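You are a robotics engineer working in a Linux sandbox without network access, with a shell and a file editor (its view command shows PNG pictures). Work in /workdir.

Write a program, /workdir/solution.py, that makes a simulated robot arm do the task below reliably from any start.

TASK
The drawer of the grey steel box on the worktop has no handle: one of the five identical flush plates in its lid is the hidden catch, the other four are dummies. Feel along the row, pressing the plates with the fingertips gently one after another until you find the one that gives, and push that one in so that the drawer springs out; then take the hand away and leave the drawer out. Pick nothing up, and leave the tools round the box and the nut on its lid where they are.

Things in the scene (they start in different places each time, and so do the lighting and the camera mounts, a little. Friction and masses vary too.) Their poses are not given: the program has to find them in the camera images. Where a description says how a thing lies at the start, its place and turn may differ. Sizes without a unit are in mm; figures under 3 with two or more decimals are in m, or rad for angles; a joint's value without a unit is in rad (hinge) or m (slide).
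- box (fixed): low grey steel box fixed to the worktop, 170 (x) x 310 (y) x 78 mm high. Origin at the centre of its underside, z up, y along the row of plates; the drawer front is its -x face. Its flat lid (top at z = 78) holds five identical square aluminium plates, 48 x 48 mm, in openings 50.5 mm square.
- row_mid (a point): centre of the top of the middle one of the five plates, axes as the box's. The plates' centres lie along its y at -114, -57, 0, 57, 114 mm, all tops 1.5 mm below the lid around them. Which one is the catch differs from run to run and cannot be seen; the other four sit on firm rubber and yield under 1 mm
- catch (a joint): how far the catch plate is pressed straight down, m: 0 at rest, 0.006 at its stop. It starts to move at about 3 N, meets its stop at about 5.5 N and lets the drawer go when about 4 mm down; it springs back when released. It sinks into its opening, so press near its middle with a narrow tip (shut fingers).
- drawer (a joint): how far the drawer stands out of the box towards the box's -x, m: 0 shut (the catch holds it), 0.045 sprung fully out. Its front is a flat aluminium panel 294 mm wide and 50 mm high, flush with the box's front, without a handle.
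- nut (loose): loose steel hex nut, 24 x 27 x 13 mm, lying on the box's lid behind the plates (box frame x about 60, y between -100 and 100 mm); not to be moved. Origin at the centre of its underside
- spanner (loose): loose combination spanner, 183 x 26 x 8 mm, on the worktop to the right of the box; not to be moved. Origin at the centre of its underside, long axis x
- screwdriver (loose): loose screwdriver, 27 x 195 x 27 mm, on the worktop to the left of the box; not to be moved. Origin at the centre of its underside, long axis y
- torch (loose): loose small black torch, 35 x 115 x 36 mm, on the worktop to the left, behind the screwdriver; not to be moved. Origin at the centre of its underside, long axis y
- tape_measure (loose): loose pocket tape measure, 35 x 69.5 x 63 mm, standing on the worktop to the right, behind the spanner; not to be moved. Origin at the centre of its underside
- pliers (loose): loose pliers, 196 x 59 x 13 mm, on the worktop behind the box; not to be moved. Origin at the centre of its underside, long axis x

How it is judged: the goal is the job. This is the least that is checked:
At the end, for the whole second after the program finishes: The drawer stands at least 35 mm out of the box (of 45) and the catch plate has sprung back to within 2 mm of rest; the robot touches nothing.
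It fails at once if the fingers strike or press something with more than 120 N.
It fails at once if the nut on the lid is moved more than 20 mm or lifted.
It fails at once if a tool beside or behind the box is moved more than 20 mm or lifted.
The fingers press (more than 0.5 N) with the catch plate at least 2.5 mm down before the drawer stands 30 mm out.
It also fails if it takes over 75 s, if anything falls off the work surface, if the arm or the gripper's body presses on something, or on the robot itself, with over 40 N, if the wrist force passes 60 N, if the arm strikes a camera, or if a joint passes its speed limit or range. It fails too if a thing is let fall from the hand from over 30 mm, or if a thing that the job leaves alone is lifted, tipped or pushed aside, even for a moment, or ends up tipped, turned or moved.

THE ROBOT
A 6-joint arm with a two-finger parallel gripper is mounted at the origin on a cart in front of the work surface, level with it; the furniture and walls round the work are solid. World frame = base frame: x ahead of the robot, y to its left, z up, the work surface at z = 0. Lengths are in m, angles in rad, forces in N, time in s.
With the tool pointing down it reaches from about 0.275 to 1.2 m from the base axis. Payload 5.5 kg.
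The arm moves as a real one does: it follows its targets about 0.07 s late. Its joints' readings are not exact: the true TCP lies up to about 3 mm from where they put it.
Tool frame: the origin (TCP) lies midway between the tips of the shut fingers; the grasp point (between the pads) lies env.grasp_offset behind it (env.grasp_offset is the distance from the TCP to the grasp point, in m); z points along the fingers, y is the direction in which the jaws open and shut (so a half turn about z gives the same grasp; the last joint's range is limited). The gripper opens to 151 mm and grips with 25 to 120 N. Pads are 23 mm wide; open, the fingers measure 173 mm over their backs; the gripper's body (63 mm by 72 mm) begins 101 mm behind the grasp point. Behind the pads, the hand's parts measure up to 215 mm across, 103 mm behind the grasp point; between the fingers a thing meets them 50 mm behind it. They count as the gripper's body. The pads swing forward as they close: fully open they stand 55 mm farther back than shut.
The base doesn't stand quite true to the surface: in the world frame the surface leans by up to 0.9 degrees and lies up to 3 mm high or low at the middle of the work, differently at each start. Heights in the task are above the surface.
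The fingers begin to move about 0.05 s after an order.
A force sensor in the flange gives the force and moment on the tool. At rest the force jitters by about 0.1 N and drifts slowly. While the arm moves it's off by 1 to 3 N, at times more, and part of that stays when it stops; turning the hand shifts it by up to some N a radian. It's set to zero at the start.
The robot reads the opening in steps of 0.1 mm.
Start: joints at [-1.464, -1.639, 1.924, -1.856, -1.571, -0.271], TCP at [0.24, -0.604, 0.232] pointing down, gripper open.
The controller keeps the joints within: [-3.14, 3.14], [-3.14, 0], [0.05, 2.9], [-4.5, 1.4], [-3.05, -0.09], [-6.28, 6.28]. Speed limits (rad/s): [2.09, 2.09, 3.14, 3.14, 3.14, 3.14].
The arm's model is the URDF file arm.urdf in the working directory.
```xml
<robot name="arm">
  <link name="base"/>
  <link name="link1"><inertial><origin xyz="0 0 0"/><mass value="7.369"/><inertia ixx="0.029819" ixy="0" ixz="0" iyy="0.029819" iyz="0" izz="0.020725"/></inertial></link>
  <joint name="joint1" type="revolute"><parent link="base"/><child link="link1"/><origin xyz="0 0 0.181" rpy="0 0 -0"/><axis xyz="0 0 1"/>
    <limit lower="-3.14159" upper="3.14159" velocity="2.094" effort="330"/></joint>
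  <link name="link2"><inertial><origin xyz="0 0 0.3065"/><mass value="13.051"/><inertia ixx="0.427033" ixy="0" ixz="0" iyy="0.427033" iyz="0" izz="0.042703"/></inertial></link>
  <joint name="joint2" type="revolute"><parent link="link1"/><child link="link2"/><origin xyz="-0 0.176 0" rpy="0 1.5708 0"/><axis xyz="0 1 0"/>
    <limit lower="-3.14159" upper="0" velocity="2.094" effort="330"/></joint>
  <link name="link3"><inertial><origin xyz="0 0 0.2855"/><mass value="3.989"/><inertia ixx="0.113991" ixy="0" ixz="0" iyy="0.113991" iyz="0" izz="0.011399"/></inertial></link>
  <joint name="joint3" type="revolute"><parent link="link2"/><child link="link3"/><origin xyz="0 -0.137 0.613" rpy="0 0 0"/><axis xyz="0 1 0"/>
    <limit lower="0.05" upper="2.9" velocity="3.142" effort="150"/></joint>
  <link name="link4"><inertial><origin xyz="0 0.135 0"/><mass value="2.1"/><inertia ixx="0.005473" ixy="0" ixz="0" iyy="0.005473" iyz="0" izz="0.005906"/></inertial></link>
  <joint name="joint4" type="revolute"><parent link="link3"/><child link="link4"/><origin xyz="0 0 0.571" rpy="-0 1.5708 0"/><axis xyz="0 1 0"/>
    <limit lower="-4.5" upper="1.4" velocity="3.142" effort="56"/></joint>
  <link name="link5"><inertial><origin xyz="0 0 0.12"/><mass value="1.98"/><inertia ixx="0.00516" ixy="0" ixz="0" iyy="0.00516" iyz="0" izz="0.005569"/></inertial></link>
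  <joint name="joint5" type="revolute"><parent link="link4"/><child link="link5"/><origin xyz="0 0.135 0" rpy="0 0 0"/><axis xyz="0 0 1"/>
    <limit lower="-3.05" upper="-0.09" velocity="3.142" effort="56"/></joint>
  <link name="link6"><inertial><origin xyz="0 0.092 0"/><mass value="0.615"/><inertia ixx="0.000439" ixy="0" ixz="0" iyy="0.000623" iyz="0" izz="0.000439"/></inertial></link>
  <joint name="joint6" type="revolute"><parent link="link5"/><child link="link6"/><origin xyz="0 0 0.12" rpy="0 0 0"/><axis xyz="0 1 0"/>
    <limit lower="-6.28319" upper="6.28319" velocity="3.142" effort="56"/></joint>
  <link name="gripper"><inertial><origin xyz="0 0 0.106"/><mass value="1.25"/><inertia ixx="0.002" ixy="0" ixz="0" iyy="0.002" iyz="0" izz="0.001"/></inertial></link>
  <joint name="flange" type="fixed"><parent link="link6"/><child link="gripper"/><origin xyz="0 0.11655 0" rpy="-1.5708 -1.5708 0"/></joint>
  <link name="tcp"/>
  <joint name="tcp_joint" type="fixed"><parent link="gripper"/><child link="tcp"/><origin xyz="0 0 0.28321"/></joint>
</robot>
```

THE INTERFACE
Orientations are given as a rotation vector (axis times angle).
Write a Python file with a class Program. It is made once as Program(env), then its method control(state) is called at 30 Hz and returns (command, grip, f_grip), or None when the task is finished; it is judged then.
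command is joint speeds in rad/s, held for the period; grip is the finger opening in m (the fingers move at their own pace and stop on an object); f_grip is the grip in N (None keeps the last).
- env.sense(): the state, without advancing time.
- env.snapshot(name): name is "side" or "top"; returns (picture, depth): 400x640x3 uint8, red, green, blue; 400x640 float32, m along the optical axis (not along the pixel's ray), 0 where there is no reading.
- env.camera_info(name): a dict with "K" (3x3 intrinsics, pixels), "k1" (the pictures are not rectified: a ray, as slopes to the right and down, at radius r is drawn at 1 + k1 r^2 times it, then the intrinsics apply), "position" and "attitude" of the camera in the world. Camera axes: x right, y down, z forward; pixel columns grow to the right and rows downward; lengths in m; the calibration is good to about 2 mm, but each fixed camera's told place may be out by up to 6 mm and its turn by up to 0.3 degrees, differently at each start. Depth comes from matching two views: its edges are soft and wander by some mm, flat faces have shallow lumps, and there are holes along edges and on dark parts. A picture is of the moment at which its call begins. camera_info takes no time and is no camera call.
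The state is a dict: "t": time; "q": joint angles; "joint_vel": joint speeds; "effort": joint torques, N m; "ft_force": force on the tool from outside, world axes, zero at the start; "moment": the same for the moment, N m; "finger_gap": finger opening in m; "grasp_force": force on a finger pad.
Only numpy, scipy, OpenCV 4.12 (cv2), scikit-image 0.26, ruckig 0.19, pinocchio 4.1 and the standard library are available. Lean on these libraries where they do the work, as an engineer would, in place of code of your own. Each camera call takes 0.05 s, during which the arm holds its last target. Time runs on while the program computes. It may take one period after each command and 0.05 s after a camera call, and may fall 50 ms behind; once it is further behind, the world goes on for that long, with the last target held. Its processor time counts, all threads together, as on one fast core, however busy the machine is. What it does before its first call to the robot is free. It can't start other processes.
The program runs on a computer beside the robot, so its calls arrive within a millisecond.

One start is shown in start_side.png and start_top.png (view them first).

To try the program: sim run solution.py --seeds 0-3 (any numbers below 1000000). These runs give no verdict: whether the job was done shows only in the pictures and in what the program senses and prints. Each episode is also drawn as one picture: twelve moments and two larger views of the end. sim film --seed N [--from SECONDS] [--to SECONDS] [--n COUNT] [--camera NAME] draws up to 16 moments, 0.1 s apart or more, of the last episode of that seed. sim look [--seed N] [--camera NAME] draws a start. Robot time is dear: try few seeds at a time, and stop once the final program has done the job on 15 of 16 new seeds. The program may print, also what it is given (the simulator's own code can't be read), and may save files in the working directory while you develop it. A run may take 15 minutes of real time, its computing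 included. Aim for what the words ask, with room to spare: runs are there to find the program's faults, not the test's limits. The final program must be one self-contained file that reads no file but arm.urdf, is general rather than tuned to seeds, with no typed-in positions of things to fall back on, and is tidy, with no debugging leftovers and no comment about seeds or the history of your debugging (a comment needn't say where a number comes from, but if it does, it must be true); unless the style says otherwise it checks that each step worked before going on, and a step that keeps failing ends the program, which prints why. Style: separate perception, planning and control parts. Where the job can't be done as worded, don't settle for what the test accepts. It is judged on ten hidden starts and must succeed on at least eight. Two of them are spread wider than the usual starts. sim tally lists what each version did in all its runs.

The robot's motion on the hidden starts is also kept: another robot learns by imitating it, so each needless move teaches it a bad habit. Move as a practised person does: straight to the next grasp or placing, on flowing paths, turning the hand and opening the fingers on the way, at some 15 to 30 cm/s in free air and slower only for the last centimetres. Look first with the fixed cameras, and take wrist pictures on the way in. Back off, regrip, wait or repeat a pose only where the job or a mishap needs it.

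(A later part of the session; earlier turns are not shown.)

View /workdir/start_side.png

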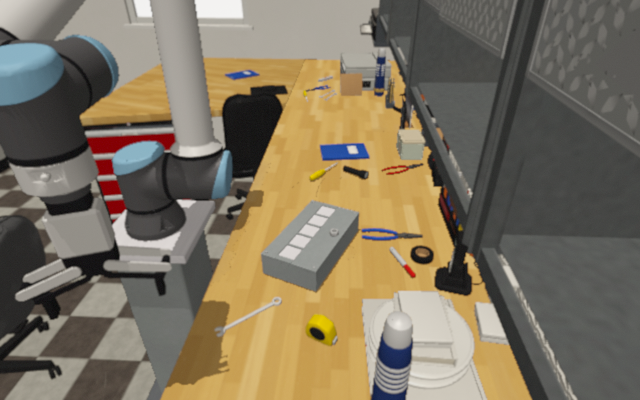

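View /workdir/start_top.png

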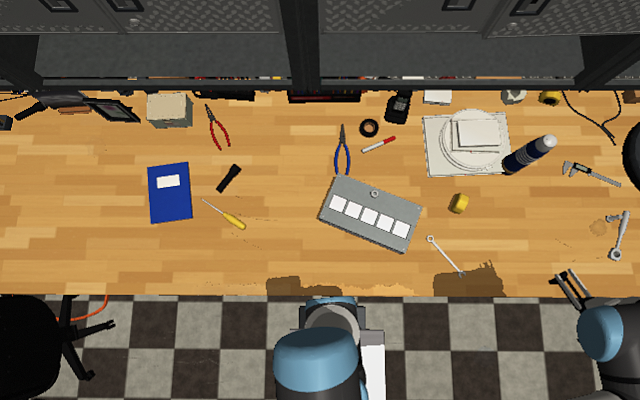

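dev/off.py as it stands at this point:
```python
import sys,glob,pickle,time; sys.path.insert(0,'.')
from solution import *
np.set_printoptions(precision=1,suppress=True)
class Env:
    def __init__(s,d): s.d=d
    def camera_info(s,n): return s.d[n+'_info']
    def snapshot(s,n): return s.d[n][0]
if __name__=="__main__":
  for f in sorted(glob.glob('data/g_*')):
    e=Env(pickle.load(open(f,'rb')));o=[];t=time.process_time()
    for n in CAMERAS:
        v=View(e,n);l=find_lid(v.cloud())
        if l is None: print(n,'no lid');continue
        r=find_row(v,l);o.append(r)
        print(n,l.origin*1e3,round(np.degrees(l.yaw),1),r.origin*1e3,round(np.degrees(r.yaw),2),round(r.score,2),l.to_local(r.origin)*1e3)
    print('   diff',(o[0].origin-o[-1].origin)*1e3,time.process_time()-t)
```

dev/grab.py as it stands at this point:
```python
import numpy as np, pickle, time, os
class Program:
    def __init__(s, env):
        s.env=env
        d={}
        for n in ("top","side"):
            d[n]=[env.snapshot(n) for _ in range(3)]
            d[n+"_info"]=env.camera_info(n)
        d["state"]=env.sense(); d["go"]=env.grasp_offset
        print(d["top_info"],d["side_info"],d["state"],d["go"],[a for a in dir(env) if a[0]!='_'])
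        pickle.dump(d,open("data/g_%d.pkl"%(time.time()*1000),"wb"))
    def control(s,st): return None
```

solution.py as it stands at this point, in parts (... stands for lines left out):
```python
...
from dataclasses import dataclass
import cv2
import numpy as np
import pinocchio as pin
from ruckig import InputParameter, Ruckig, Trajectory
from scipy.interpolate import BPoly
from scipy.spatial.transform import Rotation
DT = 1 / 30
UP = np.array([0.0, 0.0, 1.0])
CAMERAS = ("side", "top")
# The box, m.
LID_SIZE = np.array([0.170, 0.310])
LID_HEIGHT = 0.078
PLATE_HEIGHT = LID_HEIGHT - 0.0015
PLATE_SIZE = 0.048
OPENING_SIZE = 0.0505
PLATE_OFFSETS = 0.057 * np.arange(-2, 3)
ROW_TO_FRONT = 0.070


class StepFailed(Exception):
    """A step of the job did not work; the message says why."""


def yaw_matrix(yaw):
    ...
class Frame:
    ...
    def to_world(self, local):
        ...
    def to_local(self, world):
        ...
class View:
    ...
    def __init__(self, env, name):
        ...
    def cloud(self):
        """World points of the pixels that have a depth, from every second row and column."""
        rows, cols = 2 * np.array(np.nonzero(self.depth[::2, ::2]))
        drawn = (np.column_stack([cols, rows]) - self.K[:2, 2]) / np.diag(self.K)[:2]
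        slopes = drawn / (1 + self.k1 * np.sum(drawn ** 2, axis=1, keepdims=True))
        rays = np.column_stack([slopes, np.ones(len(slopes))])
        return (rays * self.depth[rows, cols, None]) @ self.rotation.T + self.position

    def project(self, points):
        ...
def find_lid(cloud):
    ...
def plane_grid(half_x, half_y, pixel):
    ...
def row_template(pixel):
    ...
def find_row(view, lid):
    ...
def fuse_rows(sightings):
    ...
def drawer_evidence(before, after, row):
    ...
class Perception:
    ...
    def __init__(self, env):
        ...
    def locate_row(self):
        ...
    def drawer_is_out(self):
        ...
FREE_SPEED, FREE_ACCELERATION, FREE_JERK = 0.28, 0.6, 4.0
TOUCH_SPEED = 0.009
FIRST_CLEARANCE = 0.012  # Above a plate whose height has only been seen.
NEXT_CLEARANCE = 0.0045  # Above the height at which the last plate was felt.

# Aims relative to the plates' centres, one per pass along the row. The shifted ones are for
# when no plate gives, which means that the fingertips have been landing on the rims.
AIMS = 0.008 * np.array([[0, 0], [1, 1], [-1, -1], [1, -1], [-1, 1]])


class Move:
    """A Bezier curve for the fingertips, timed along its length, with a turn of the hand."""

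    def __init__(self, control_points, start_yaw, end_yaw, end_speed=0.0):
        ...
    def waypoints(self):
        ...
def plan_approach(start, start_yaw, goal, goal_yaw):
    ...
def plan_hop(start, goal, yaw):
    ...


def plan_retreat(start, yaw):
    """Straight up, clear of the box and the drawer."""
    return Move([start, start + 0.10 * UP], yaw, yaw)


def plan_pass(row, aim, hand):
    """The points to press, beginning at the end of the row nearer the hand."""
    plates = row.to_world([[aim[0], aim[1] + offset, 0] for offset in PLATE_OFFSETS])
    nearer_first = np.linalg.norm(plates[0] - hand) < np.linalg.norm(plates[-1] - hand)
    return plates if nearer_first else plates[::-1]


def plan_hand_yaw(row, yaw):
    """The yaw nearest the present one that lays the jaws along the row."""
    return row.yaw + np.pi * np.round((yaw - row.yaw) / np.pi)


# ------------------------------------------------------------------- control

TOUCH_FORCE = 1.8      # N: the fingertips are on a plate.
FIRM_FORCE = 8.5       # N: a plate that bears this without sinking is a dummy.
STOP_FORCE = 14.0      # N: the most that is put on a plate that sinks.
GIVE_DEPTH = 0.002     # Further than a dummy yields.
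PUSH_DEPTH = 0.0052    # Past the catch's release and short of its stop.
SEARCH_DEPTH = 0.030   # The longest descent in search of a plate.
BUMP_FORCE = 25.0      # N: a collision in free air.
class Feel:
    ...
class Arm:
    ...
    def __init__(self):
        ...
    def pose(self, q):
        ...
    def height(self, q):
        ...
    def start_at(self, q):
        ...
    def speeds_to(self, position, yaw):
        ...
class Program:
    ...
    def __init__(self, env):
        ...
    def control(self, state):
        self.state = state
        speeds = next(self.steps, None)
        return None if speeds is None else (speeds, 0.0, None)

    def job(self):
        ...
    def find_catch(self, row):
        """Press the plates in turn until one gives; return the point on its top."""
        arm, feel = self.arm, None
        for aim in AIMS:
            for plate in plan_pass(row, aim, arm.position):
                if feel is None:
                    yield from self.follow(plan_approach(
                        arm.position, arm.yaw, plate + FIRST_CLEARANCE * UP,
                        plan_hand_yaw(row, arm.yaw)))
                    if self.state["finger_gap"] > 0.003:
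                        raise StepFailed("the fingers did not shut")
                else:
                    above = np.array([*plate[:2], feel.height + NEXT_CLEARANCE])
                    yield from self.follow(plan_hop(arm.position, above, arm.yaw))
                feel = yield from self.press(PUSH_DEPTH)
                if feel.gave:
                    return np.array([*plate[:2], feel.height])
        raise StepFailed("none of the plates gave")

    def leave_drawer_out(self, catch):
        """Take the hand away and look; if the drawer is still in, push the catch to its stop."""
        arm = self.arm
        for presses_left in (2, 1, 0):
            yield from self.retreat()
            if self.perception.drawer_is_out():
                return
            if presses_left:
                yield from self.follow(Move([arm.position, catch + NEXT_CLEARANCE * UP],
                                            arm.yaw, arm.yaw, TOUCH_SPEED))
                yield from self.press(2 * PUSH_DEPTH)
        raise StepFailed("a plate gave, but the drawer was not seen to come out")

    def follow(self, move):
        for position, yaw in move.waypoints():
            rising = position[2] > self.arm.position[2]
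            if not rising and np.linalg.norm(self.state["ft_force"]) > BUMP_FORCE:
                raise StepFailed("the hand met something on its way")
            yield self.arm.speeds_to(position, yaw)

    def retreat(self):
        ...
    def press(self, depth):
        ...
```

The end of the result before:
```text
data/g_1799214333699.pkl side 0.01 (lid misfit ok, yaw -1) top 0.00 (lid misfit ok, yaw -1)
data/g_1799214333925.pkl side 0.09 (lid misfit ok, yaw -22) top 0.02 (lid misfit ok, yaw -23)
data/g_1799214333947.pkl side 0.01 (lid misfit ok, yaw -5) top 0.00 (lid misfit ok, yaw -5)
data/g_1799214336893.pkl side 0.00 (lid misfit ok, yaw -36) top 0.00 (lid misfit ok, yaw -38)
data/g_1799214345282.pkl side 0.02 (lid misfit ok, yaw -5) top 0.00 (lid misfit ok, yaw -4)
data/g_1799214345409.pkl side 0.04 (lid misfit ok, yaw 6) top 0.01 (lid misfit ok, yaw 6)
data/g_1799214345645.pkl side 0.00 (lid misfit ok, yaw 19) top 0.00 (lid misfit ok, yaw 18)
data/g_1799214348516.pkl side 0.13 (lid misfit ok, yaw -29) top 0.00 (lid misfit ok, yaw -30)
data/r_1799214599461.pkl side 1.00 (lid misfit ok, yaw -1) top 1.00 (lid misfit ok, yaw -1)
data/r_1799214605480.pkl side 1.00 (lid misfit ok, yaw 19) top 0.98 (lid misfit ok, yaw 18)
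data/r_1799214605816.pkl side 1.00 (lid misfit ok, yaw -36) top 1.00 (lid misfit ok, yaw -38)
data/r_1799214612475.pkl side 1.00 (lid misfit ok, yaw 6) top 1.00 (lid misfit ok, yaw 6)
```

```bash
cd /workdir; python3 - <<'E'
s=open('solution.py').read()
s=s.replace('''from every second row and column."""
        rows, cols = 2 * np.array(np.nonzero(self.depth[::2, ::2]))''','''from every second column."""
        rows, cols = np.nonzero(self.depth[:, ::2])
        cols = 2 * cols''')
open('solution.py','w').write(s)
E
python3 dev/off.py | grep diff
cat solution.py dev/wrap.py > dev/spoil.py; cat >> dev/spoil.py <<'E'
_f2=fuse_rows
def fuse_rows(ss):
    r=_f2(ss); return Frame(r.to_world([0.017,0.012,0]),r.yaw)
E
sim run dev/spoil.py --seeds 3
```

```text
seed 3: ran (41.83 s)
  peaks (forces smoothed over 0.04 s; joint_speed as a share of its limit): {'wrist_N': 28.26, 'joint_speed': 0.26}
  printed:
      row [440.  -42.   74.2] -0.6 [array([ 1.4,  5.8, -9. ]), array([-2.2, -0.5, -0.7])]
      press t=4.27 n=45 top=73.61 sunk=0.21 gave=False
      press t=5.70 n=17 top=73.87 sunk=0.27 gave=False
      press t=7.13 n=17 top=74.15 sunk=0.29 gave=False
      press t=8.60 n=18 top=74.42 sunk=0.39 gave=False
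      press t=10.03 n=17 top=74.69 sunk=0.28 gave=False
      press t=11.30 n=18 top=74.96 sunk=0.44 gave=False
      press t=12.83 n=20 top=74.63 sunk=0.40 gave=False
      press t=14.33 n=19 top=74.30 sunk=0.28 gave=False
      press t=15.83 n=19 top=73.97 sunk=0.20 gave=False
      press t=17.33 n=19 top=73.94 sunk=0.40 gave=False
      press t=18.80 n=23 top=72.72 sunk=0.42 gave=False
      press t=20.27 n=18 top=73.31 sunk=0.75 gave=False
      press t=21.77 n=19 top=73.88 sunk=0.92 gave=False
      press t=23.27 n=19 top=74.15 sunk=0.66 gave=False
      press t=24.77 n=19 top=74.42 sunk=0.63 gave=False
      press t=26.00 n=17 top=74.69 sunk=0.22 gave=False
      press t=27.50 n=19 top=74.36 sunk=0.19 gave=False
      press t=29.00 n=19 top=74.33 sunk=0.43 gave=False
      press t=30.50 n=19 top=74.01 sunk=0.27 gave=False
      press t=32.00 n=19 top=73.68 sunk=0.16 gave=False
      press t=33.43 n=22 top=72.75 sunk=0.40 gave=False
      press t=34.90 n=18 top=73.62 sunk=0.99 gave=False
      press t=36.43 n=20 top=73.90 sunk=0.87 gave=False
      press t=37.93 n=19 top=74.17 sunk=0.62 gave=False
      press t=39.43 n=19 top=74.44 sunk=0.59 gave=False
    Stopped: none of the plates gave.
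    data/r_1799214737267.pkl t 40.43
seed 3 drawn, picture: /workdir/pics/film_14_3.png
1 run
Traceback (most recent call last):
  File "/workdir/dev/off.py", line 15, in <module>
    print(n,l.origin*1e3,round(np.degrees(l.yaw),1),r.origin*1e3,round(np.degrees(r.yaw),2),round(r.score,2),l.to_local(r.origin)*1e3)
                                                                                                  ^^^^^^^
AttributeError: 'Frame' object has no attribute 'score'
```

```bash
cd /workdir; cat solution.py dev/wrap.py > dev/rims.py; cat >> dev/rims.py <<'E'
_Q=Program
class Program(_Q):
    def job(s):
        arm=s.arm; arm.start_at(s.state['q'])
        row=s.perception.locate_row()
        p=plan_pass(row,AIMS[0],arm.position)[0]
        yield from s.follow(plan_approach(arm.position,arm.yaw,p+.012*UP,plan_hand_yaw(row,arm.yaw)))
        f=yield from s.press(0.001)
        c=np.array([*p[:2],f.height+.0004]); res=[]
        for d in ([1,0,0],[-1,0,0],[0,1,0],[0,-1,0]):
            d=yaw_matrix(row.yaw)@d
            yield from s.follow(Move([arm.position,c],arm.yaw,arm.yaw))
            for _ in range(4): yield np.zeros(6)
            f0=s.state['ft_force']@d
            for i in range(70):
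                if f0-s.state['ft_force']@d>3: break
                yield arm.speeds_to(arm.position+d*.015*DT,arm.yaw)
            res.append((arm.pose(s.state['q']).translation-c)@d*1e3)
        off=np.array([res[0]-res[1],res[2]-res[3],0])/2
        true=p+yaw_matrix(row.yaw)@off*1e-3
        print("  free",np.round(res,1),"half-play",round((res[0]+res[1])/2,1),round((res[2]+res[3])/2,1),"aim err world",np.round((p-true)*1e3,1), "dz",round((p[2]-f.height)*1e3,1))
        yield from s.retreat()
E
sim run dev/rims.py --seeds 0-7 | grep -v -e drawn -e peaks -e printed
```

```text
seed 0: stopped at 5.70 s: the program stopped with an error, or used up its computing time (5.7 s)
    Traceback (most recent call last):
      File "/workdir/dev/rims.py", line 433, in control
        r=super().control(st)
      File "/workdir/dev/rims.py", line 339, in control
        speeds = next(self.steps, None)
      File "/workdir/dev/rims.py", line 464, in job
        yield from s.follow(Move([arm.position,c],arm.yaw,arm.yaw))
      File "/workdir/dev/rims.py", line 390, in follow
        raise StepFailed("the hand met something on its way")
    program.StepFailed: the hand met something on its way
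      row [526.8  42.3  77.2] -22.6 [array([-2.7,  4.3, -1.8]), array([ 2. , -1.6,  4.8])]
      press t=4.40 n=40 top=78.95 sunk=0.93 gave=False
seed 1: ran (12.73 s)
      row [519.3 -84.9  74.7] -5.1 [array([ 3.8, -4.2, -1.7]), array([-3.3,  2.5, -4.1])]
      press t=3.80 n=33 top=78.26 sunk=0.69 gave=False
      free [13.3 14.4 12.9 18.5] half-play 13.9 15.7 aim err world [0.8 2.7 0. ] dz -3.6
    data/r_1799214786309.pkl t 11.33
seed 2: ran (13.37 s)
      row [ 489.8 -101.9   76.6] -37.0 [array([-1.4,  5.3, -6. ]), array([-0. , -0.4,  9.5])]
      press t=4.43 n=56 top=73.59 sunk=0.94 gave=False
      free [10.3 17.5 11.4 20.4] half-play 13.9 15.9 aim err world [5.6 1.4 0. ] dz 3.0
    data/r_1799214782449.pkl t 11.97
seed 3: ran (13.57 s)
      row [440.  -42.   74.2] -0.6 [array([ 1.4,  5.8, -9. ]), array([-2.2, -0.5, -0.7])]
      press t=4.53 n=54 top=71.81 sunk=0.94 gave=False
      free [ 8.9 18.9 20.9 10.8] half-play 13.9 15.9 aim err world [ 5.  -5.1  0. ] dz 2.4
    data/r_1799214784299.pkl t 12.17
seed 4: ran (13.23 s)
      row [487.9  48.9  77.1] 18.6 [array([ 1.9, -8.1,  6.4]), array([-1. ,  2.3, -2.8])]
      press t=4.23 n=33 top=81.01 sunk=0.88 gave=False
      free [17.3 10.5 16.4 15.3] half-play 13.9 15.9 aim err world [-3.  -1.6  0. ] dz -3.9
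    data/r_1799214798206.pkl t 11.83
seed 5: ran (13.93 s)
      row [523.  165.5  76.1] 6.1 [array([-2.1,  3.7,  1.3]), array([  2.9,  -1.3, -10.1])]
      press t=5.00 n=45 top=76.63 sunk=1.12 gave=False
      free [14.  13.8 14.  17.4] half-play 13.9 15.7 aim err world [-0.3  1.7  0. ] dz -0.6
    data/r_1799214807703.pkl t 12.53
seed 6: ran (12.97 s)
      row [520.5 -49.1  77.2] -4.5 [array([2. , 4.9, 0.9]), array([-2.2, -3. , -0.6])]
      press t=4.00 n=36 top=79.90 sunk=0.71 gave=False
      free [ 9.  18.5 15.8 15.9] half-play 13.8 15.8 aim err world [ 4.7 -0.3  0. ] dz -2.7
    data/r_1799214809506.pkl t 11.57
seed 7: stopped at 5.97 s: the program stopped with an error, or used up its computing time (5.97 s)
    Traceback (most recent call last):
      File "/workdir/dev/rims.py", line 433, in control
        r=super().control(st)
      File "/workdir/dev/rims.py", line 339, in control
        speeds = next(self.steps, None)
      File "/workdir/dev/rims.py", line 464, in job
        yield from s.follow(Move([arm.position,c],arm.yaw,arm.yaw))
      File "/workdir/dev/rims.py", line 390, in follow
        raise StepFailed("the hand met something on its way")
    program.StepFailed: the hand met something on its way
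      row [508.6  44.6  76.8] -29.2 [array([-2.6,  2.7, -1.4]), array([ 2.3, -0.8,  2.4])]
      press t=4.63 n=47 top=76.14 sunk=0.66 gave=False
8 run
```

```bash
cd /workdir; python3 - <<'E'
s=open('solution.py').read()
s=s.replace("AIMS = 0.008 *","AIMS = 0.011 *")
a=s.index("def plan_hand_yaw"); b=s.index("# ------------------------------------------------------------------- control")
s=s[:a]+'''def plan_hand_yaw(row, start, start_yaw, goal):
    """The yaw that lays the jaws along the row with the least turn of the wrist."""
    carried = start_yaw + np.arctan2(goal[1], goal[0]) - np.arctan2(start[1], start[0])
    return row.yaw + np.pi * np.round((carried - row.yaw) / np.pi)


'''+s[b:]
s=s.replace('''                    yield from self.follow(plan_approach(
                        arm.position, arm.yaw, plate + FIRST_CLEARANCE * UP,
                        plan_hand_yaw(row, arm.yaw)))
''','''                    above = plate + FIRST_CLEARANCE * UP
                    yaw = plan_hand_yaw(row, arm.position, arm.yaw, above)
                    yield from self.follow(plan_approach(arm.position, arm.yaw, above, yaw))
''')
s=s.replace('''                yield from self.follow(Move([arm.position, catch + NEXT_CLEARANCE * UP],
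                                            arm.yaw, arm.yaw, TOUCH_SPEED))
''','''                above = catch + NEXT_CLEARANCE * UP
                yield from self.follow(plan_return(arm.position, above, arm.yaw))
''')
s=s.replace('''def plan_pass(''','''def plan_return(start, goal, yaw):
    """Straight back down, arriving at touching speed."""
    return Move([start, goal], yaw, yaw, TOUCH_SPEED)


def plan_pass(''')
s=s.replace("ROW_TO_FRONT = 0.070\n","ROW_TO_FRONT = 0.070  # From the plates' centres to the drawer's face, measured in pictures.\n")
s=s.replace('''        return None if speeds is None else (speeds, 0.0, None)''','''        return None if speeds is None else (speeds, FINGERS_SHUT, None)''')
s=s.replace('''TOUCH_FORCE = 1.8 ''','''FINGERS_SHUT = 0.0
TOUCH_FORCE = 1.8 ''')
s=s.replace('''    def follow(self, move):
''','''    def follow(self, move):
        """Track a move through free air, giving up if the hand runs into something."""
''')
open('solution.py','w').write(s)
E
cat solution.py dev/wrap.py > dev/spoil.py; cat >> dev/spoil.py <<'E'
_f2=fuse_rows
def fuse_rows(ss):
    r=_f2(ss); return Frame(r.to_world([0.017,0.012,0]),r.yaw)
E
sim run dev/spoil.py --seeds 3; cat solution.py
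```

```text
seed 3: ran (23.68 s)
  peaks (forces smoothed over 0.04 s; joint_speed as a share of its limit): {'wrist_N': 29.06, 'joint_speed': 0.26}
  printed:
      row [440.  -42.   74.2] -0.6 [array([ 1.4,  5.8, -9. ]), array([-2.2, -0.5, -0.7])]
      press t=4.27 n=45 top=73.61 sunk=0.21 gave=False
      press t=5.70 n=17 top=73.87 sunk=0.27 gave=False
      press t=7.13 n=17 top=74.15 sunk=0.29 gave=False
      press t=8.60 n=18 top=74.42 sunk=0.39 gave=False
      press t=10.03 n=17 top=74.69 sunk=0.28 gave=False
      press t=11.27 n=17 top=74.96 sunk=0.29 gave=False
      press t=12.77 n=19 top=74.63 sunk=0.27 gave=False
      press t=14.27 n=19 top=74.31 sunk=0.23 gave=False
      press t=15.77 n=19 top=73.98 sunk=0.15 gave=False
      press t=17.23 n=18 top=73.95 sunk=0.28 gave=False
      press t=18.90 n=28 top=71.82 sunk=0.90 gave=False
      press t=21.23 n=44 top=72.09 sunk=5.21 gave=True
      drawer 1.00
    Done: the drawer is out.
    data/r_1799214889669.pkl t 22.23
seed 3 drawn, picture: /workdir/pics/film_23_3.png
1 run
"""Find the hidden catch among the five plates of a steel box by touch and release its drawer.

Perception locates the row of plates with the two fixed cameras and checks the drawer.
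Planning lays timed curves for the fingertips. Control follows them and does the pressing.
"""
from dataclasses import dataclass

import cv2
import numpy as np
import pinocchio as pin
from ruckig import InputParameter, Ruckig, Trajectory
from scipy.interpolate import BPoly
from scipy.spatial.transform import Rotation

DT = 1 / 30
UP = np.array([0.0, 0.0, 1.0])
CAMERAS = ("side", "top")

# The box, m.
LID_SIZE = np.array([0.170, 0.310])
LID_HEIGHT = 0.078
PLATE_HEIGHT = LID_HEIGHT - 0.0015
PLATE_SIZE = 0.048
OPENING_SIZE = 0.0505
PLATE_OFFSETS = 0.057 * np.arange(-2, 3)
ROW_TO_FRONT = 0.070  # From the plates' centres to the drawer's face, measured in pictures.


class StepFailed(Exception):
    """A step of the job did not work; the message says why."""


def yaw_matrix(yaw):
    return Rotation.from_euler("z", yaw).as_matrix()


@dataclass
class Frame:
    """An upright frame in the world."""
    origin: np.ndarray
    yaw: float

    def to_world(self, local):
        return np.asarray(local) @ yaw_matrix(self.yaw).T + self.origin

    def to_local(self, world):
        return (world - self.origin) @ yaw_matrix(self.yaw)


# ---------------------------------------------------------------- perception

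class View:
    """One picture and depth map of a fixed camera, with its geometry."""

    def __init__(self, env, name):
        info = env.camera_info(name)
        self.K, self.k1 = np.asarray(info["K"]), info["k1"]
        self.position = np.asarray(info["position"])
        self.rotation = Rotation.from_rotvec(info["attitude"]).as_matrix()
        picture, self.depth = env.snapshot(name)
        self.grey = cv2.cvtColor(picture, cv2.COLOR_RGB2GRAY).astype(np.float32)

    def cloud(self):
        """World points of the pixels that have a depth, from every second column."""
        rows, cols = np.nonzero(self.depth[:, ::2])
        cols = 2 * cols
        drawn = (np.column_stack([cols, rows]) - self.K[:2, 2]) / np.diag(self.K)[:2]
        slopes = drawn / (1 + self.k1 * np.sum(drawn ** 2, axis=1, keepdims=True))
        rays = np.column_stack([slopes, np.ones(len(slopes))])
        return (rays * self.depth[rows, cols, None]) @ self.rotation.T + self.position

    def project(self, points):
        """The pixels and depths at which world points appear."""
        local = (points - self.position) @ self.rotation
        slopes = local[..., :2] / local[..., 2:]
        drawn = slopes * (1 + self.k1 * np.sum(slopes ** 2, axis=-1, keepdims=True))
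        return (drawn * np.diag(self.K)[:2] + self.K[:2, 2]).astype(np.float32), local[..., 2]


def find_lid(cloud):
    """The frame of the lid-sized rectangle at lid height, x pointing away from the robot."""
    cell, reach = 0.008, 1.2
    points = cloud[(np.abs(cloud[:, 2] - LID_HEIGHT) < 0.025) & (cloud[:, 0] > 0)
                   & (np.linalg.norm(cloud[:, :2], axis=1) < reach)]
    cells = tuple(((points[:, :2] + [0, reach]) / cell).astype(int).T)
    grid = np.zeros((int(reach / cell) + 1, int(2 * reach / cell) + 1), np.uint8)
    grid[cells] = 1
    grid = cv2.morphologyEx(grid, cv2.MORPH_CLOSE, np.ones((3, 3), np.uint8))
    grid = cv2.morphologyEx(grid, cv2.MORPH_OPEN, np.ones((5, 5), np.uint8))
    count, labels = cv2.connectedComponents(grid)
    best, best_misfit = None, 0.04
    for label in range(1, count):
        patch = points[labels[cells] == label]
        if len(patch) < 100:
            continue
        centre, size, angle = cv2.minAreaRect(patch[:, :2].astype(np.float32))
        misfit = np.abs(np.sort(size) - LID_SIZE).max()
        if misfit < best_misfit:
            yaw = np.radians(angle) + (np.pi / 2 if size[0] > size[1] else 0)
            if np.dot([np.cos(yaw), np.sin(yaw)], centre) < 0:
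                yaw -= np.pi
            best, best_misfit = Frame(np.array([*centre, np.median(patch[:, 2])]), yaw), misfit
    return best


def plane_grid(half_x, half_y, pixel):
    """Local points of a level patch; columns run along x and rows along y."""
    nx, ny = round(half_x / pixel), round(half_y / pixel)
    x, y = np.meshgrid(np.arange(-nx, nx + 1) * pixel, np.arange(-ny, ny + 1) * pixel)
    return np.stack([x, y, np.zeros_like(x)], axis=-1)


def row_template(pixel):
    """The row as seen from above: bright plates with dark gaps in a grey lid."""
    grid = plane_grid(0.036, 0.147, pixel)
    along = np.abs(grid[..., 1, None] - PLATE_OFFSETS).min(axis=-1)
    distance = np.maximum(np.abs(grid[..., 0]), along)
    plate, opening = (np.clip((size / 2 - distance) / pixel + 0.5, 0, 1)
                      for size in (PLATE_SIZE, OPENING_SIZE))
    return cv2.GaussianBlur((2 * plate - opening).astype(np.float32), (0, 0), 0.002 / pixel)


def find_row(view, lid):
    """The frame of the middle plate in one view, or None if the row is not recognised."""
    pixel = 0.0015
    template = row_template(pixel)
    grid = plane_grid(0.085, 0.175, pixel)
    plane = Frame(np.array([*lid.origin[:2], PLATE_HEIGHT]), lid.yaw)
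    image = cv2.remap(view.grey, view.project(plane.to_world(grid))[0], None, cv2.INTER_LINEAR)
    corner = cv2.minMaxLoc(cv2.matchTemplate(image, template, cv2.TM_CCOEFF_NORMED))[3]
    warp = np.float32([[1, 0, corner[0]], [0, 1, corner[1]]])
    try:
        score, warp = cv2.findTransformECC(
            template, image, warp, cv2.MOTION_EUCLIDEAN,
            (cv2.TERM_CRITERIA_COUNT | cv2.TERM_CRITERIA_EPS, 30, 1e-4), None, 3)
    except cv2.error:
        return None
    if score < 0.6:
        return None
    centre = warp @ [template.shape[1] // 2, template.shape[0] // 2, 1]
    on_plane = plane.to_world(grid[0, 0] + [*(centre * pixel), 0])
    ray = on_plane - view.position
    seen_height = lid.origin[2] - (LID_HEIGHT - PLATE_HEIGHT)
    return Frame(on_plane + ray * (seen_height - PLATE_HEIGHT) / ray[2],
                 lid.yaw + np.arctan2(warp[1, 0], warp[0, 0]))


def fuse_rows(sightings):
    """Weighted mean of (view, row) sightings and the known height of the plates."""
    sigma_across, sigma_along, sigma_height = 0.004, 0.007, 0.0025
    weight = np.outer(UP, UP) / sigma_height ** 2
    total = weight @ (PLATE_HEIGHT * UP)
    for view, row in sightings:
        ray = row.origin - view.position
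        along = np.outer(ray, ray) / (ray @ ray)
        own = along / sigma_along ** 2 + (np.eye(3) - along) / sigma_across ** 2
        weight, total = weight + own, total + own @ row.origin
    yaw = np.angle(sum(np.exp(1j * row.yaw) for _, row in sightings))
    return Frame(np.linalg.solve(weight, total), yaw)


def drawer_evidence(before, after, row):
    """The share of the sight lines through an open drawer's outer end that are now cut short.

    Only lines that were free before and are not hidden by the arm count.
    """
    margin = 0.012
    y, z = np.meshgrid(np.linspace(-0.13, 0.13, 53), np.linspace(-0.055, -0.025, 7))
    outer_end = np.stack([np.full_like(y, -ROW_TO_FRONT - 0.040), y, z], axis=-1)
    pixels, expected = before.project(row.to_world(outer_end))
    was, now = (cv2.remap(view.depth, pixels, None, cv2.INTER_NEAREST) for view in (before, after))
    usable = (was > expected + margin) & (now > expected - 0.08)
    return np.mean((was - now)[usable] > margin) if usable.sum() >= 30 else 0.0


class Perception:
    """Answers the job's two questions with the fixed cameras."""

    def __init__(self, env):
        self.env = env
        self.first_look = {}  # Per camera: its view of the shut box and the row in that view.

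    def locate_row(self):
        """The frame of the middle plate, from every camera that recognises the row."""
        for _ in range(3):
            for name in CAMERAS:
                view = View(self.env, name)
                lid = find_lid(view.cloud())
                row = lid and find_row(view, lid)
                if row:
                    self.first_look[name] = (view, row)
            if self.first_look:
                return fuse_rows(self.first_look.values())
        raise StepFailed("the box and its plates were not found in the pictures")

    def drawer_is_out(self):
        return any(drawer_evidence(before, View(self.env, name), row) > 0.5
                   for name, (before, row) in self.first_look.items())


# ------------------------------------------------------------------ planning

FREE_SPEED, FREE_ACCELERATION, FREE_JERK = 0.28, 0.6, 4.0
TOUCH_SPEED = 0.009
FIRST_CLEARANCE = 0.012  # Above a plate whose height has only been seen.
NEXT_CLEARANCE = 0.0045  # Above the height at which the last plate was felt.

# Aims relative to the plates' centres, one per pass along the row. The shifted ones are for
# when no plate gives, which means that the fingertips have been landing on the rims.
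AIMS = 0.011 * np.array([[0, 0], [1, 1], [-1, -1], [1, -1], [-1, 1]])


class Move:
    """A Bezier curve for the fingertips, timed along its length, with a turn of the hand."""

    def __init__(self, control_points, start_yaw, end_yaw, end_speed=0.0):
        self.curve = BPoly(np.array(control_points)[:, None, :], [0, 1])
        self.knots = np.linspace(0, 1, 400)
        steps = np.linalg.norm(np.diff(self.curve(self.knots), axis=0), axis=1)
        self.lengths = np.concatenate([[0], np.cumsum(steps)])
        self.start_yaw, self.end_yaw = start_yaw, end_yaw
        request = InputParameter(1)
        request.current_position, request.target_position = [0.0], [self.lengths[-1]]
        request.target_velocity = [end_speed]
        request.max_velocity = [FREE_SPEED]
        request.max_acceleration, request.max_jerk = [FREE_ACCELERATION], [FREE_JERK]
        self.timing = Trajectory(1)
        Ruckig(1).calculate(request, self.timing)

    def waypoints(self):
        """(position, yaw) for each control period."""
        count = int(np.ceil(self.timing.duration / DT))
        for t in np.linspace(0, self.timing.duration, count + 1)[1:]:
            length = self.timing.at_time(t)[0][0]
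            share = min(1.0, length / (0.85 * self.lengths[-1]))
            turned = share ** 2 * (3 - 2 * share)
            yield (self.curve(np.interp(length, self.lengths, self.knots)),
                   self.start_yaw + turned * (self.end_yaw - self.start_yaw))


def plan_approach(start, start_yaw, goal, goal_yaw):
    """Across at height, then curving down so as to arrive vertically at touching speed."""
    high = np.array([*goal[:2], max(start[2], goal[2] + 0.10)])
    return Move([start, high, (high + goal) / 2, goal], start_yaw, goal_yaw, TOUCH_SPEED)


def plan_hop(start, goal, yaw):
    """A low arch from one plate to just above the next."""
    rise = 0.02 * UP
    return Move([start, start + rise, goal + rise, goal], yaw, yaw, TOUCH_SPEED)


def plan_retreat(start, yaw):
    """Straight up, clear of the box and the drawer."""
    return Move([start, start + 0.10 * UP], yaw, yaw)


def plan_return(start, goal, yaw):
    """Straight back down, arriving at touching speed."""
    return Move([start, goal], yaw, yaw, TOUCH_SPEED)


def plan_pass(row, aim, hand):
    """The points to press, beginning at the end of the row nearer the hand."""
    plates = row.to_world([[aim[0], aim[1] + offset, 0] for offset in PLATE_OFFSETS])
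    nearer_first = np.linalg.norm(plates[0] - hand) < np.linalg.norm(plates[-1] - hand)
    return plates if nearer_first else plates[::-1]


def plan_hand_yaw(row, start, start_yaw, goal):
    """The yaw that lays the jaws along the row with the least turn of the wrist."""
    carried = start_yaw + np.arctan2(goal[1], goal[0]) - np.arctan2(start[1], start[0])
    return row.yaw + np.pi * np.round((carried - row.yaw) / np.pi)


# ------------------------------------------------------------------- control

FINGERS_SHUT = 0.0
TOUCH_FORCE = 1.8      # N: the fingertips are on a plate.
FIRM_FORCE = 8.5       # N: a plate that bears this without sinking is a dummy.
STOP_FORCE = 14.0      # N: the most that is put on a plate that sinks.
GIVE_DEPTH = 0.002     # Further than a dummy yields.
PUSH_DEPTH = 0.0052    # Past the catch's release and short of its stop.
SEARCH_DEPTH = 0.030   # The longest descent in search of a plate.
BUMP_FORCE = 25.0      # N: a collision in free air.


@dataclass
class Feel:
    """What one press found: the height of the plate's top and whether it gave."""
    height: float
    gave: bool


class Arm:
    """Keeps the arm's joint target and turns fingertip targets into joint speeds."""

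    def __init__(self):
        self.model = pin.buildModelFromUrdf("arm.urdf")
        self.data = self.model.createData()
        self.tcp = self.model.getFrameId("tcp")
        self.q_target = None

    def pose(self, q):
        pin.framesForwardKinematics(self.model, self.data, q)
        return self.data.oMf[self.tcp].copy()

    def height(self, q):
        return self.pose(q).translation[2]

    def start_at(self, q):
        self.q_target = np.array(q)
        pose = self.pose(self.q_target)
        self.position = pose.translation.copy()
        self.yaw = np.arctan2(pose.rotation[1, 0], pose.rotation[0, 0])

    def speeds_to(self, position, yaw):
        """Joint speeds that bring the target to this point, fingers down, in one period."""
        rotation = yaw_matrix(yaw) @ np.diag([1.0, -1.0, -1.0])
        q = self.q_target.copy()
        for _ in range(3):
            pose = self.pose(q)
            error = np.concatenate([position - pose.translation,
                                    pin.log3(rotation @ pose.rotation.T)])
            jacobian = pin.computeFrameJacobian(self.model, self.data, q, self.tcp,
                                                pin.LOCAL_WORLD_ALIGNED)
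            q += np.linalg.solve(jacobian, error)
        speeds = (q - self.q_target) / DT
        if np.any(np.abs(speeds) > 0.8 * self.model.velocityLimit):
            raise StepFailed("the planned path is out of the arm's easy reach")
        self.q_target, self.position, self.yaw = q, np.array(position), yaw
        return speeds


class Program:
    """The job, written as generators that yield one joint-speed command per period."""

    def __init__(self, env):
        self.arm = Arm()
        self.perception = Perception(env)
        self.state = None
        self.steps = self.job()

    def control(self, state):
        self.state = state
        speeds = next(self.steps, None)
        return None if speeds is None else (speeds, FINGERS_SHUT, None)

    def job(self):
        self.arm.start_at(self.state["q"])
        try:
            row = self.perception.locate_row()
            catch = yield from self.find_catch(row)
            yield from self.leave_drawer_out(catch)
            print("Done: the drawer is out.")
        except StepFailed as failure:
            print(f"Stopped: {failure}.")
            if self.arm.position[2] < LID_HEIGHT + 0.03:
                yield from self.retreat()

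    def find_catch(self, row):
        """Press the plates in turn until one gives; return the point on its top."""
        arm, feel = self.arm, None
        for aim in AIMS:
            for plate in plan_pass(row, aim, arm.position):
                if feel is None:
                    above = plate + FIRST_CLEARANCE * UP
                    yaw = plan_hand_yaw(row, arm.position, arm.yaw, above)
                    yield from self.follow(plan_approach(arm.position, arm.yaw, above, yaw))
                    if self.state["finger_gap"] > 0.003:
                        raise StepFailed("the fingers did not shut")
                else:
                    above = np.array([*plate[:2], feel.height + NEXT_CLEARANCE])
                    yield from self.follow(plan_hop(arm.position, above, arm.yaw))
                feel = yield from self.press(PUSH_DEPTH)
                if feel.gave:
                    return np.array([*plate[:2], feel.height])
        raise StepFailed("none of the plates gave")

    def leave_drawer_out(self, catch):
        """Take the hand away and look; if the drawer is still in, push the catch to its stop."""
        arm = self.arm
        for presses_left in (2, 1, 0):
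            yield from self.retreat()
            if self.perception.drawer_is_out():
                return
            if presses_left:
                above = catch + NEXT_CLEARANCE * UP
                yield from self.follow(plan_return(arm.position, above, arm.yaw))
                yield from self.press(2 * PUSH_DEPTH)
        raise StepFailed("a plate gave, but the drawer was not seen to come out")

    def follow(self, move):
        """Track a move through free air, giving up if the hand runs into something."""
        for position, yaw in move.waypoints():
            rising = position[2] > self.arm.position[2]
            if not rising and np.linalg.norm(self.state["ft_force"]) > BUMP_FORCE:
                raise StepFailed("the hand met something on its way")
            yield self.arm.speeds_to(position, yaw)

    def retreat(self):
        for position, yaw in plan_retreat(self.arm.position, self.arm.yaw).waypoints():
            yield self.arm.speeds_to(position, yaw)

    def press(self, depth):
        """Lower the fingertips until the plate proves firm or has sunk by depth; return a Feel.

        The sensor's offset changes with every move, so it is measured on the way down. The
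        descent slows as the force builds, which keeps the arm's lag from overshooting.
        """
        arm = self.arm
        floor = arm.position[2] - SEARCH_DEPTH
        free_readings = [self.state["ft_force"][2]]
        top = arm.height(self.state["q"])
        while arm.position[2] > floor:
            reading, height = self.state["ft_force"][2], arm.height(self.state["q"])
            force = reading - np.median(free_readings[-15:])
            settling = len(free_readings) < 6 and force < 2 * TOUCH_FORCE
            if force < TOUCH_FORCE or settling:
                free_readings.append(reading)
                top = height
            gave = top - height > GIVE_DEPTH
            if force > (STOP_FORCE if gave else FIRM_FORCE) or top - height > depth:
                return Feel(top, gave)
            speed = TOUCH_SPEED * np.clip((FIRM_FORCE + 1.5 - force) / FIRM_FORCE, 0.25, 1)
            yield arm.speeds_to(arm.position - speed * DT * UP, arm.yaw)
        raise StepFailed("the fingertips found no plate where it was seen")
```

```bash
cd /workdir; python3 - <<'E'
s=open('solution.py').read()
s=s.replace('''
    def to_local(self, world):
        return (world - self.origin) @ yaw_matrix(self.yaw)
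''','')
s=s.replace("if np.dot([np.cos(yaw), np.sin(yaw)], centre) < 0:","if np.cos(yaw) < 0:")
s=s.replace("# N: the most that is put on a plate that sinks.","# N: a plate that has sunk is at its stop.")
s=s.replace('''            catch = yield from self.find_catch(row)
            yield from self.leave_drawer_out(catch)
''','''            yield from self.feel_along(row)
''')
a=s.index("    def find_catch"); b=s.index("    def follow")
s=s[:a]+'''    def feel_along(self, row):
        """Press the plates in turn until one of them lets the drawer out."""
        arm, feel = self.arm, None
        for aim in AIMS:
            for plate in plan_pass(row, aim, arm.position):
                if feel is None:
                    yield from self.reach(row, plate)
                else:
                    above = np.array([*plate[:2], feel.height + NEXT_CLEARANCE])
                    yield from self.follow(plan_hop(arm.position, above, arm.yaw))
                feel = yield from self.try_plate()
                if feel.gave:
                    return
        raise StepFailed("none of the plates gave")

    def reach(self, row, plate):
        """Go to the first plate, turning the hand and shutting the fingers on the way."""
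        arm = self.arm
        above = plate + FIRST_CLEARANCE * UP
        yaw = plan_hand_yaw(row, arm.position, arm.yaw, above)
        yield from self.follow(plan_approach(arm.position, arm.yaw, above, yaw))
        if self.state["finger_gap"] > 0.003:
            raise StepFailed("the fingers did not shut")

    def try_plate(self):
        """Press the plate below; return a Feel once it proves firm or the drawer is seen out.

        If it gives, the hand goes away and the cameras look. Should the drawer still be in,
        the plate is pushed again, as far as its stop.
        """
        arm = self.arm
        feel = yield from self.press(PUSH_DEPTH)
        repeats = 0
        while feel.gave:
            above = np.array([*arm.position[:2], feel.height + NEXT_CLEARANCE])
            yield from self.retreat()
            if self.perception.drawer_is_out():
                break
            if repeats == 2:
                raise StepFailed("a plate gave, but the drawer was not seen to come out")
            repeats += 1
            yield from self.follow(plan_return(arm.position, above, arm.yaw))
            feel = yield from self.press(2 * PUSH_DEPTH)
        return feel

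'''+s[b:]
s=s.replace('''        top = arm.height(self.state["q"])
        while''','''        top, gave = arm.height(self.state["q"]), False
        while''')
s=s.replace("            if force < TOUCH_FORCE or settling:","            if (force < TOUCH_FORCE or settling) and not gave:")
open('solution.py','w').write(s)
E
sim run solution.py --seeds 100-107 | grep -v printed
```

```text
seed 100: ran (12.18 s)
  peaks (forces smoothed over 0.04 s; joint_speed as a share of its limit): {'wrist_N': 12.74, 'joint_speed': 0.3}
    Done: the drawer is out.
seed 101: ran (10.22 s)
  peaks (forces smoothed over 0.04 s; joint_speed as a share of its limit): {'wrist_N': 11.96, 'joint_speed': 0.23}
    Done: the drawer is out.
seed 102: ran (7.75 s)
  peaks (forces smoothed over 0.04 s; joint_speed as a share of its limit): {'wrist_N': 6.76, 'joint_speed': 0.3}
    Done: the drawer is out.
seed 103: ran (13.95 s)
  peaks (forces smoothed over 0.04 s; joint_speed as a share of its limit): {'wrist_N': 13.26, 'joint_speed': 0.25}
    Done: the drawer is out.
seed 104: ran (9.45 s)
  peaks (forces smoothed over 0.04 s; joint_speed as a share of its limit): {'wrist_N': 12.31, 'joint_speed': 0.28}
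    Done: the drawer is out.
seed 105: ran (8.95 s)
  peaks (forces smoothed over 0.04 s; joint_speed as a share of its limit): {'wrist_N': 12.68, 'joint_speed': 0.3}
    Done: the drawer is out.
seed 106: ran (12.38 s)
  peaks (forces smoothed over 0.04 s; joint_speed as a share of its limit): {'wrist_N': 12.89, 'joint_speed': 0.24}
    Done: the drawer is out.
seed 107: ran (14.15 s)
  peaks (forces smoothed over 0.04 s; joint_speed as a share of its limit): {'wrist_N': 12.38, 'joint_speed': 0.26}
    Done: the drawer is out.
seed 100 drawn, picture: /workdir/pics/film_31_100.png
seed 101 drawn, picture: /workdir/pics/film_31_101.png
seed 102 drawn, picture: /workdir/pics/film_31_102.png
seed 103 drawn, picture: /workdir/pics/film_31_103.png
seed 104 drawn, picture: /workdir/pics/film_31_104.png
seed 105 drawn, picture: /workdir/pics/film_31_105.png
seed 106 drawn, picture: /workdir/pics/film_31_106.png
seed 107 drawn, picture: /workdir/pics/film_31_107.png
8 run
```

```bash
cd /workdir; sim run solution.py --seeds 108-115 | grep -v -e printed -e drawn; python3 - <<'E'
import cv2,glob,numpy as np
fs=sorted(glob.glob('pics/film_*_1[01][0-9].png'),key=lambda f:f[-7:])
t=[]
for f in fs:
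    im=cv2.imread(f); a=im[0:225,0:300]; b=cv2.resize(im[675:,600:],(600,450))
    a=cv2.resize(a,(600,450))
    c=np.hstack([a[130:400,170:450],b[130:400,170:450]]); cv2.putText(c,f[-7:-4],(5,20),0,.7,(0,255,255),2); t.append(c)
for k in (0,1): cv2.imwrite('pics/ends%d.png'%k,np.vstack([np.hstack(t[i:i+2]) for i in range(8*k,8*k+8,2)]))
E
sim tally
```

View /workdir/pics/ends0.png

View /workdir/pics/ends1.png

```text
seed 108: ran (12.15 s)
  peaks (forces smoothed over 0.04 s; joint_speed as a share of its limit): {'wrist_N': 13.21, 'joint_speed': 0.3}
    Done: the drawer is out.
seed 109: ran (12.18 s)
  peaks (forces smoothed over 0.04 s; joint_speed as a share of its limit): {'wrist_N': 12.4, 'joint_speed': 0.26}
    Done: the drawer is out.
seed 110: ran (7.78 s)
  peaks (forces smoothed over 0.04 s; joint_speed as a share of its limit): {'wrist_N': 6.64, 'joint_speed': 0.28}
    Done: the drawer is out.
seed 111: ran (7.02 s)
  peaks (forces smoothed over 0.04 s; joint_speed as a share of its limit): {'wrist_N': 6.68, 'joint_speed': 0.28}
    Done: the drawer is out.
seed 112: ran (7.82 s)
  peaks (forces smoothed over 0.04 s; joint_speed as a share of its limit): {'wrist_N': 6.69, 'joint_speed': 0.28}
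    Done: the drawer is out.
seed 113: ran (7.32 s)
  peaks (forces smoothed over 0.04 s; joint_speed as a share of its limit): {'wrist_N': 6.86, 'joint_speed': 0.26}
    Done: the drawer is out.
seed 114: ran (9.88 s)
  peaks (forces smoothed over 0.04 s; joint_speed as a share of its limit): {'wrist_N': 12.23, 'joint_speed': 0.28}
    Done: the drawer is out.
seed 115: ran (7.68 s)
  peaks (forces smoothed over 0.04 s; joint_speed as a share of its limit): {'wrist_N': 6.68, 'joint_speed': 0.26}
    Done: the drawer is out.
8 run
version 1, dev/grab.py: 8 runs, on seeds 0-7; peak wrist force 0 N, highest fall 0 mm, largest shift of a thing to be left alone 3 mm
version 2, dev/logged.py: 1 runs, on seeds 1; peak wrist force 22 N, highest fall 0 mm, largest shift of a thing to be left alone 4 mm
version 3, dev/logged.py: 4 runs, on seeds 2-5; peak wrist force 19 N, highest fall 0 mm, largest shift of a thing to be left alone 4 mm
version 4, dev/spoil.py: 1 runs, on seeds 3; peak wrist force 28 N, highest fall 0 mm, largest shift of a thing to be left alone 4 mm
version 5, dev/rims.py: 8 runs, on seeds 0-7; peak wrist force 22 N, highest fall 0 mm, largest shift of a thing to be left alone 5 mm
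version 6, dev/spoil.py: 1 runs, on seeds 3; peak wrist force 29 N, highest fall 0 mm, largest shift of a thing to be left alone 4 mm
version 7, solution.py as it stands: 16 runs, on seeds 100-115; peak wrist force 13 N, highest fall 0 mm, largest shift of a thing to be left alone 4 mm
```

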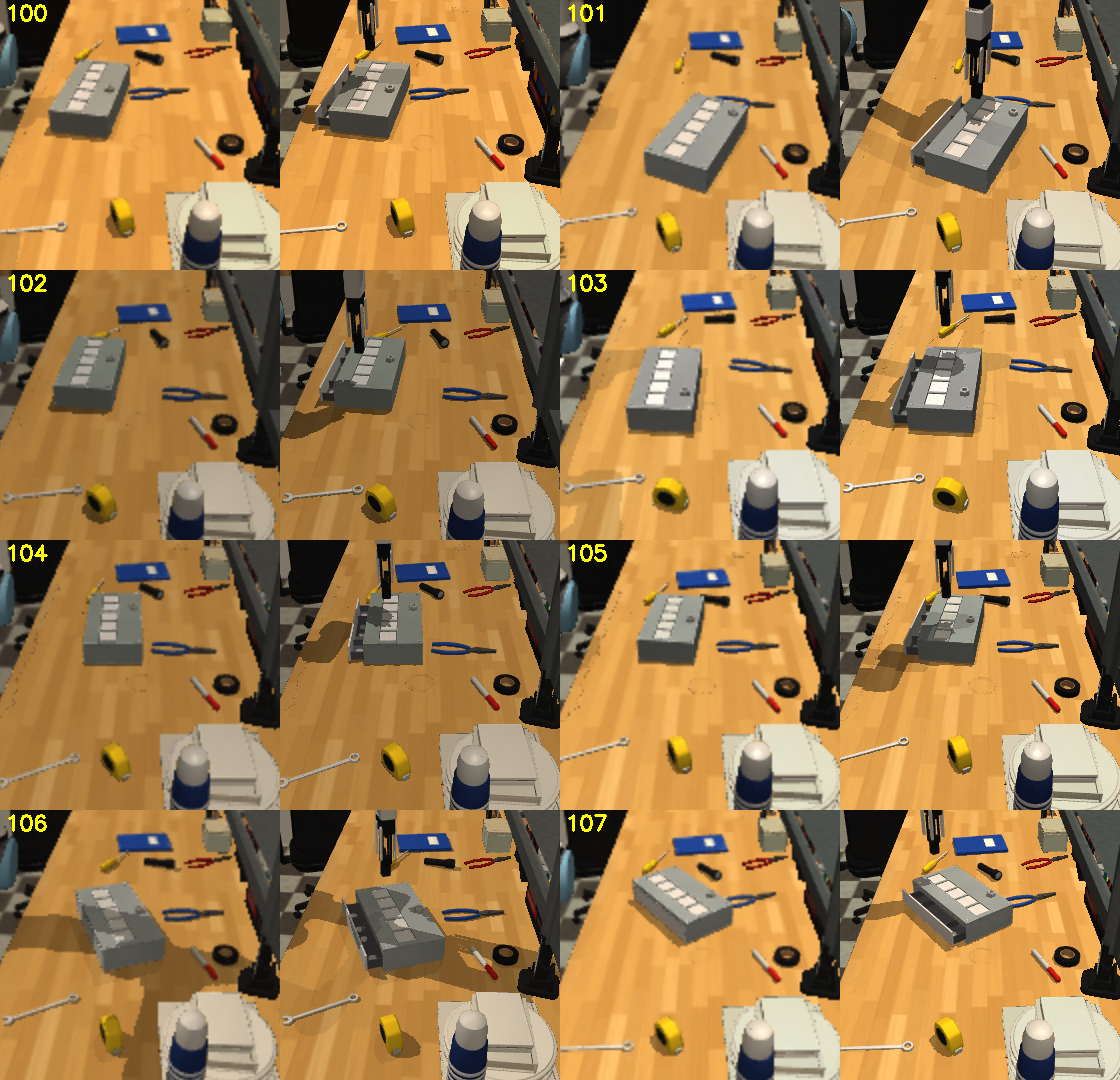

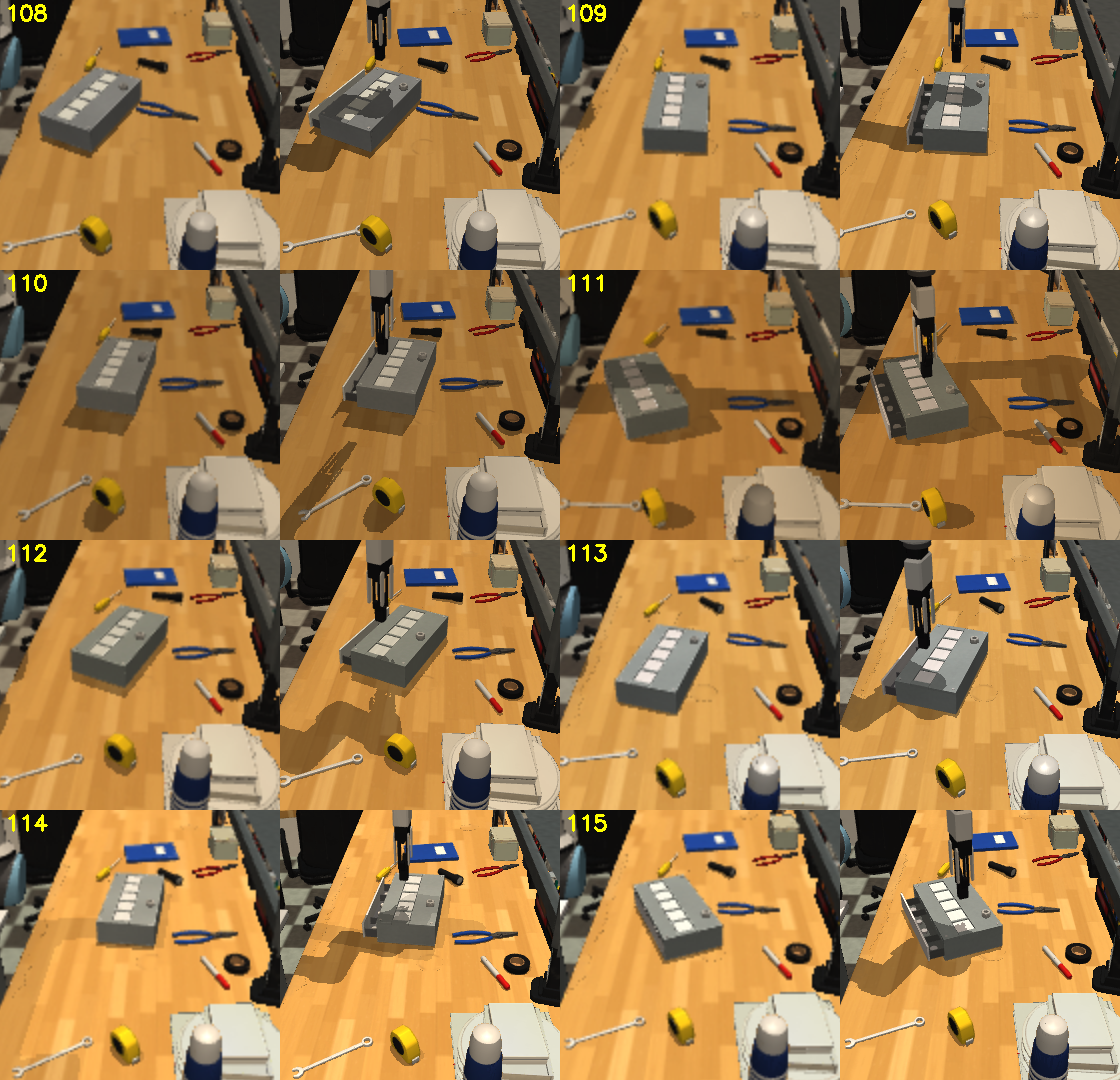

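```bash
cd /workdir; mkdir -p old; mv data/r_* old/; sim run dev/grab.py --seeds 106 >/dev/null;  sim run dev/grab.py --seeds 111 >/dev/null
cat > dev/sc.py <<'E'
import sys; sys.path[:0]=['.','dev']
from off import *
import solution
ecc=cv2.findTransformECC; last={}
def spy(t,i,*a):
    r=ecc(t,i,*a); last['s']=r[0]; last['i']=i; return r
cv2.findTransformECC=spy
ims=[]
for f in sorted(glob.glob('data/g_*')):
    e=Env(pickle.load(open(f,'rb')));o=[]
    for n in CAMERAS:
        last.clear(); v=View(e,n);l=find_lid(v.cloud());r=l and find_row(v,l)
        o.append((n,round(last.get('s',-1),2),r and (r.origin*1e3,round(np.degrees(r.yaw),1))))
        ims.append(cv2.normalize(last['i'],None,0,255,cv2.NORM_MINMAX).astype(np.uint8))
    print(*o)
cv2.imwrite('pics/rect.png',cv2.resize(np.hstack(ims[-8:]),None,fx=2,fy=2))
E
python3 dev/sc.py
```

View /workdir/pics/rect.png

```text
('side', 0.97, (array([441.4, -36.5,  65.4]), np.float64(-0.7))) ('top', 0.97, (array([437.8, -42.5,  73.4]), np.float64(-0.5)))
('side', 0.97, (array([524.2,  45.8,  75.9]), np.float64(-22.4))) ('top', 0.98, (array([529. ,  40.7,  80.8]), np.float64(-22.9)))
('side', 0.98, (array([523.2, -90.2,  73.7]), np.float64(-5.2))) ('top', 0.97, (array([516.1, -82.5,  69.8]), np.float64(-4.9)))
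('side', 0.98, (array([488.4, -96.5,  70.5]), np.float64(-36.4))) ('top', 0.98, (array([ 489.8, -102.3,   85.9]), np.float64(-37.6)))
('side', 0.98, (array([522.7, -45.6,  79. ]), np.float64(-4.7))) ('top', 0.93, (array([518.4, -52.1,  76.6]), np.float64(-4.3)))
('side', 0.93, (array([520.9, 169.4,  77.3]), np.float64(6.4))) ('top', 0.97, (array([526. , 164.2,  65.4]), np.float64(5.8)))
('side', 0.97, (array([489.8,  41.2,  83.2]), np.float64(18.8))) ('top', 0.9, (array([486.9,  51.2,  74.8]), np.float64(18.5)))
('side', 0.96, (array([505.8,  48.2,  74.8]), np.float64(-28.8))) ('top', 0.97, (array([510.8,  43.8,  79.3]), np.float64(-29.6)))
('side', 0.53, None) ('top', 0.61, (array([543.9, -45.2,  72. ]), np.float64(21.6)))
Traceback (most recent call last):
  File "/workdir/dev/sc.py", line 14, in <module>
    ims.append(cv2.normalize(last['i'],None,0,255,cv2.NORM_MINMAX).astype(np.uint8))
                             ~~~~^^^^^
KeyError: 'i'
```

```text
The path /workdir/pics/rect.png does not exist. Please provide a valid path.
```

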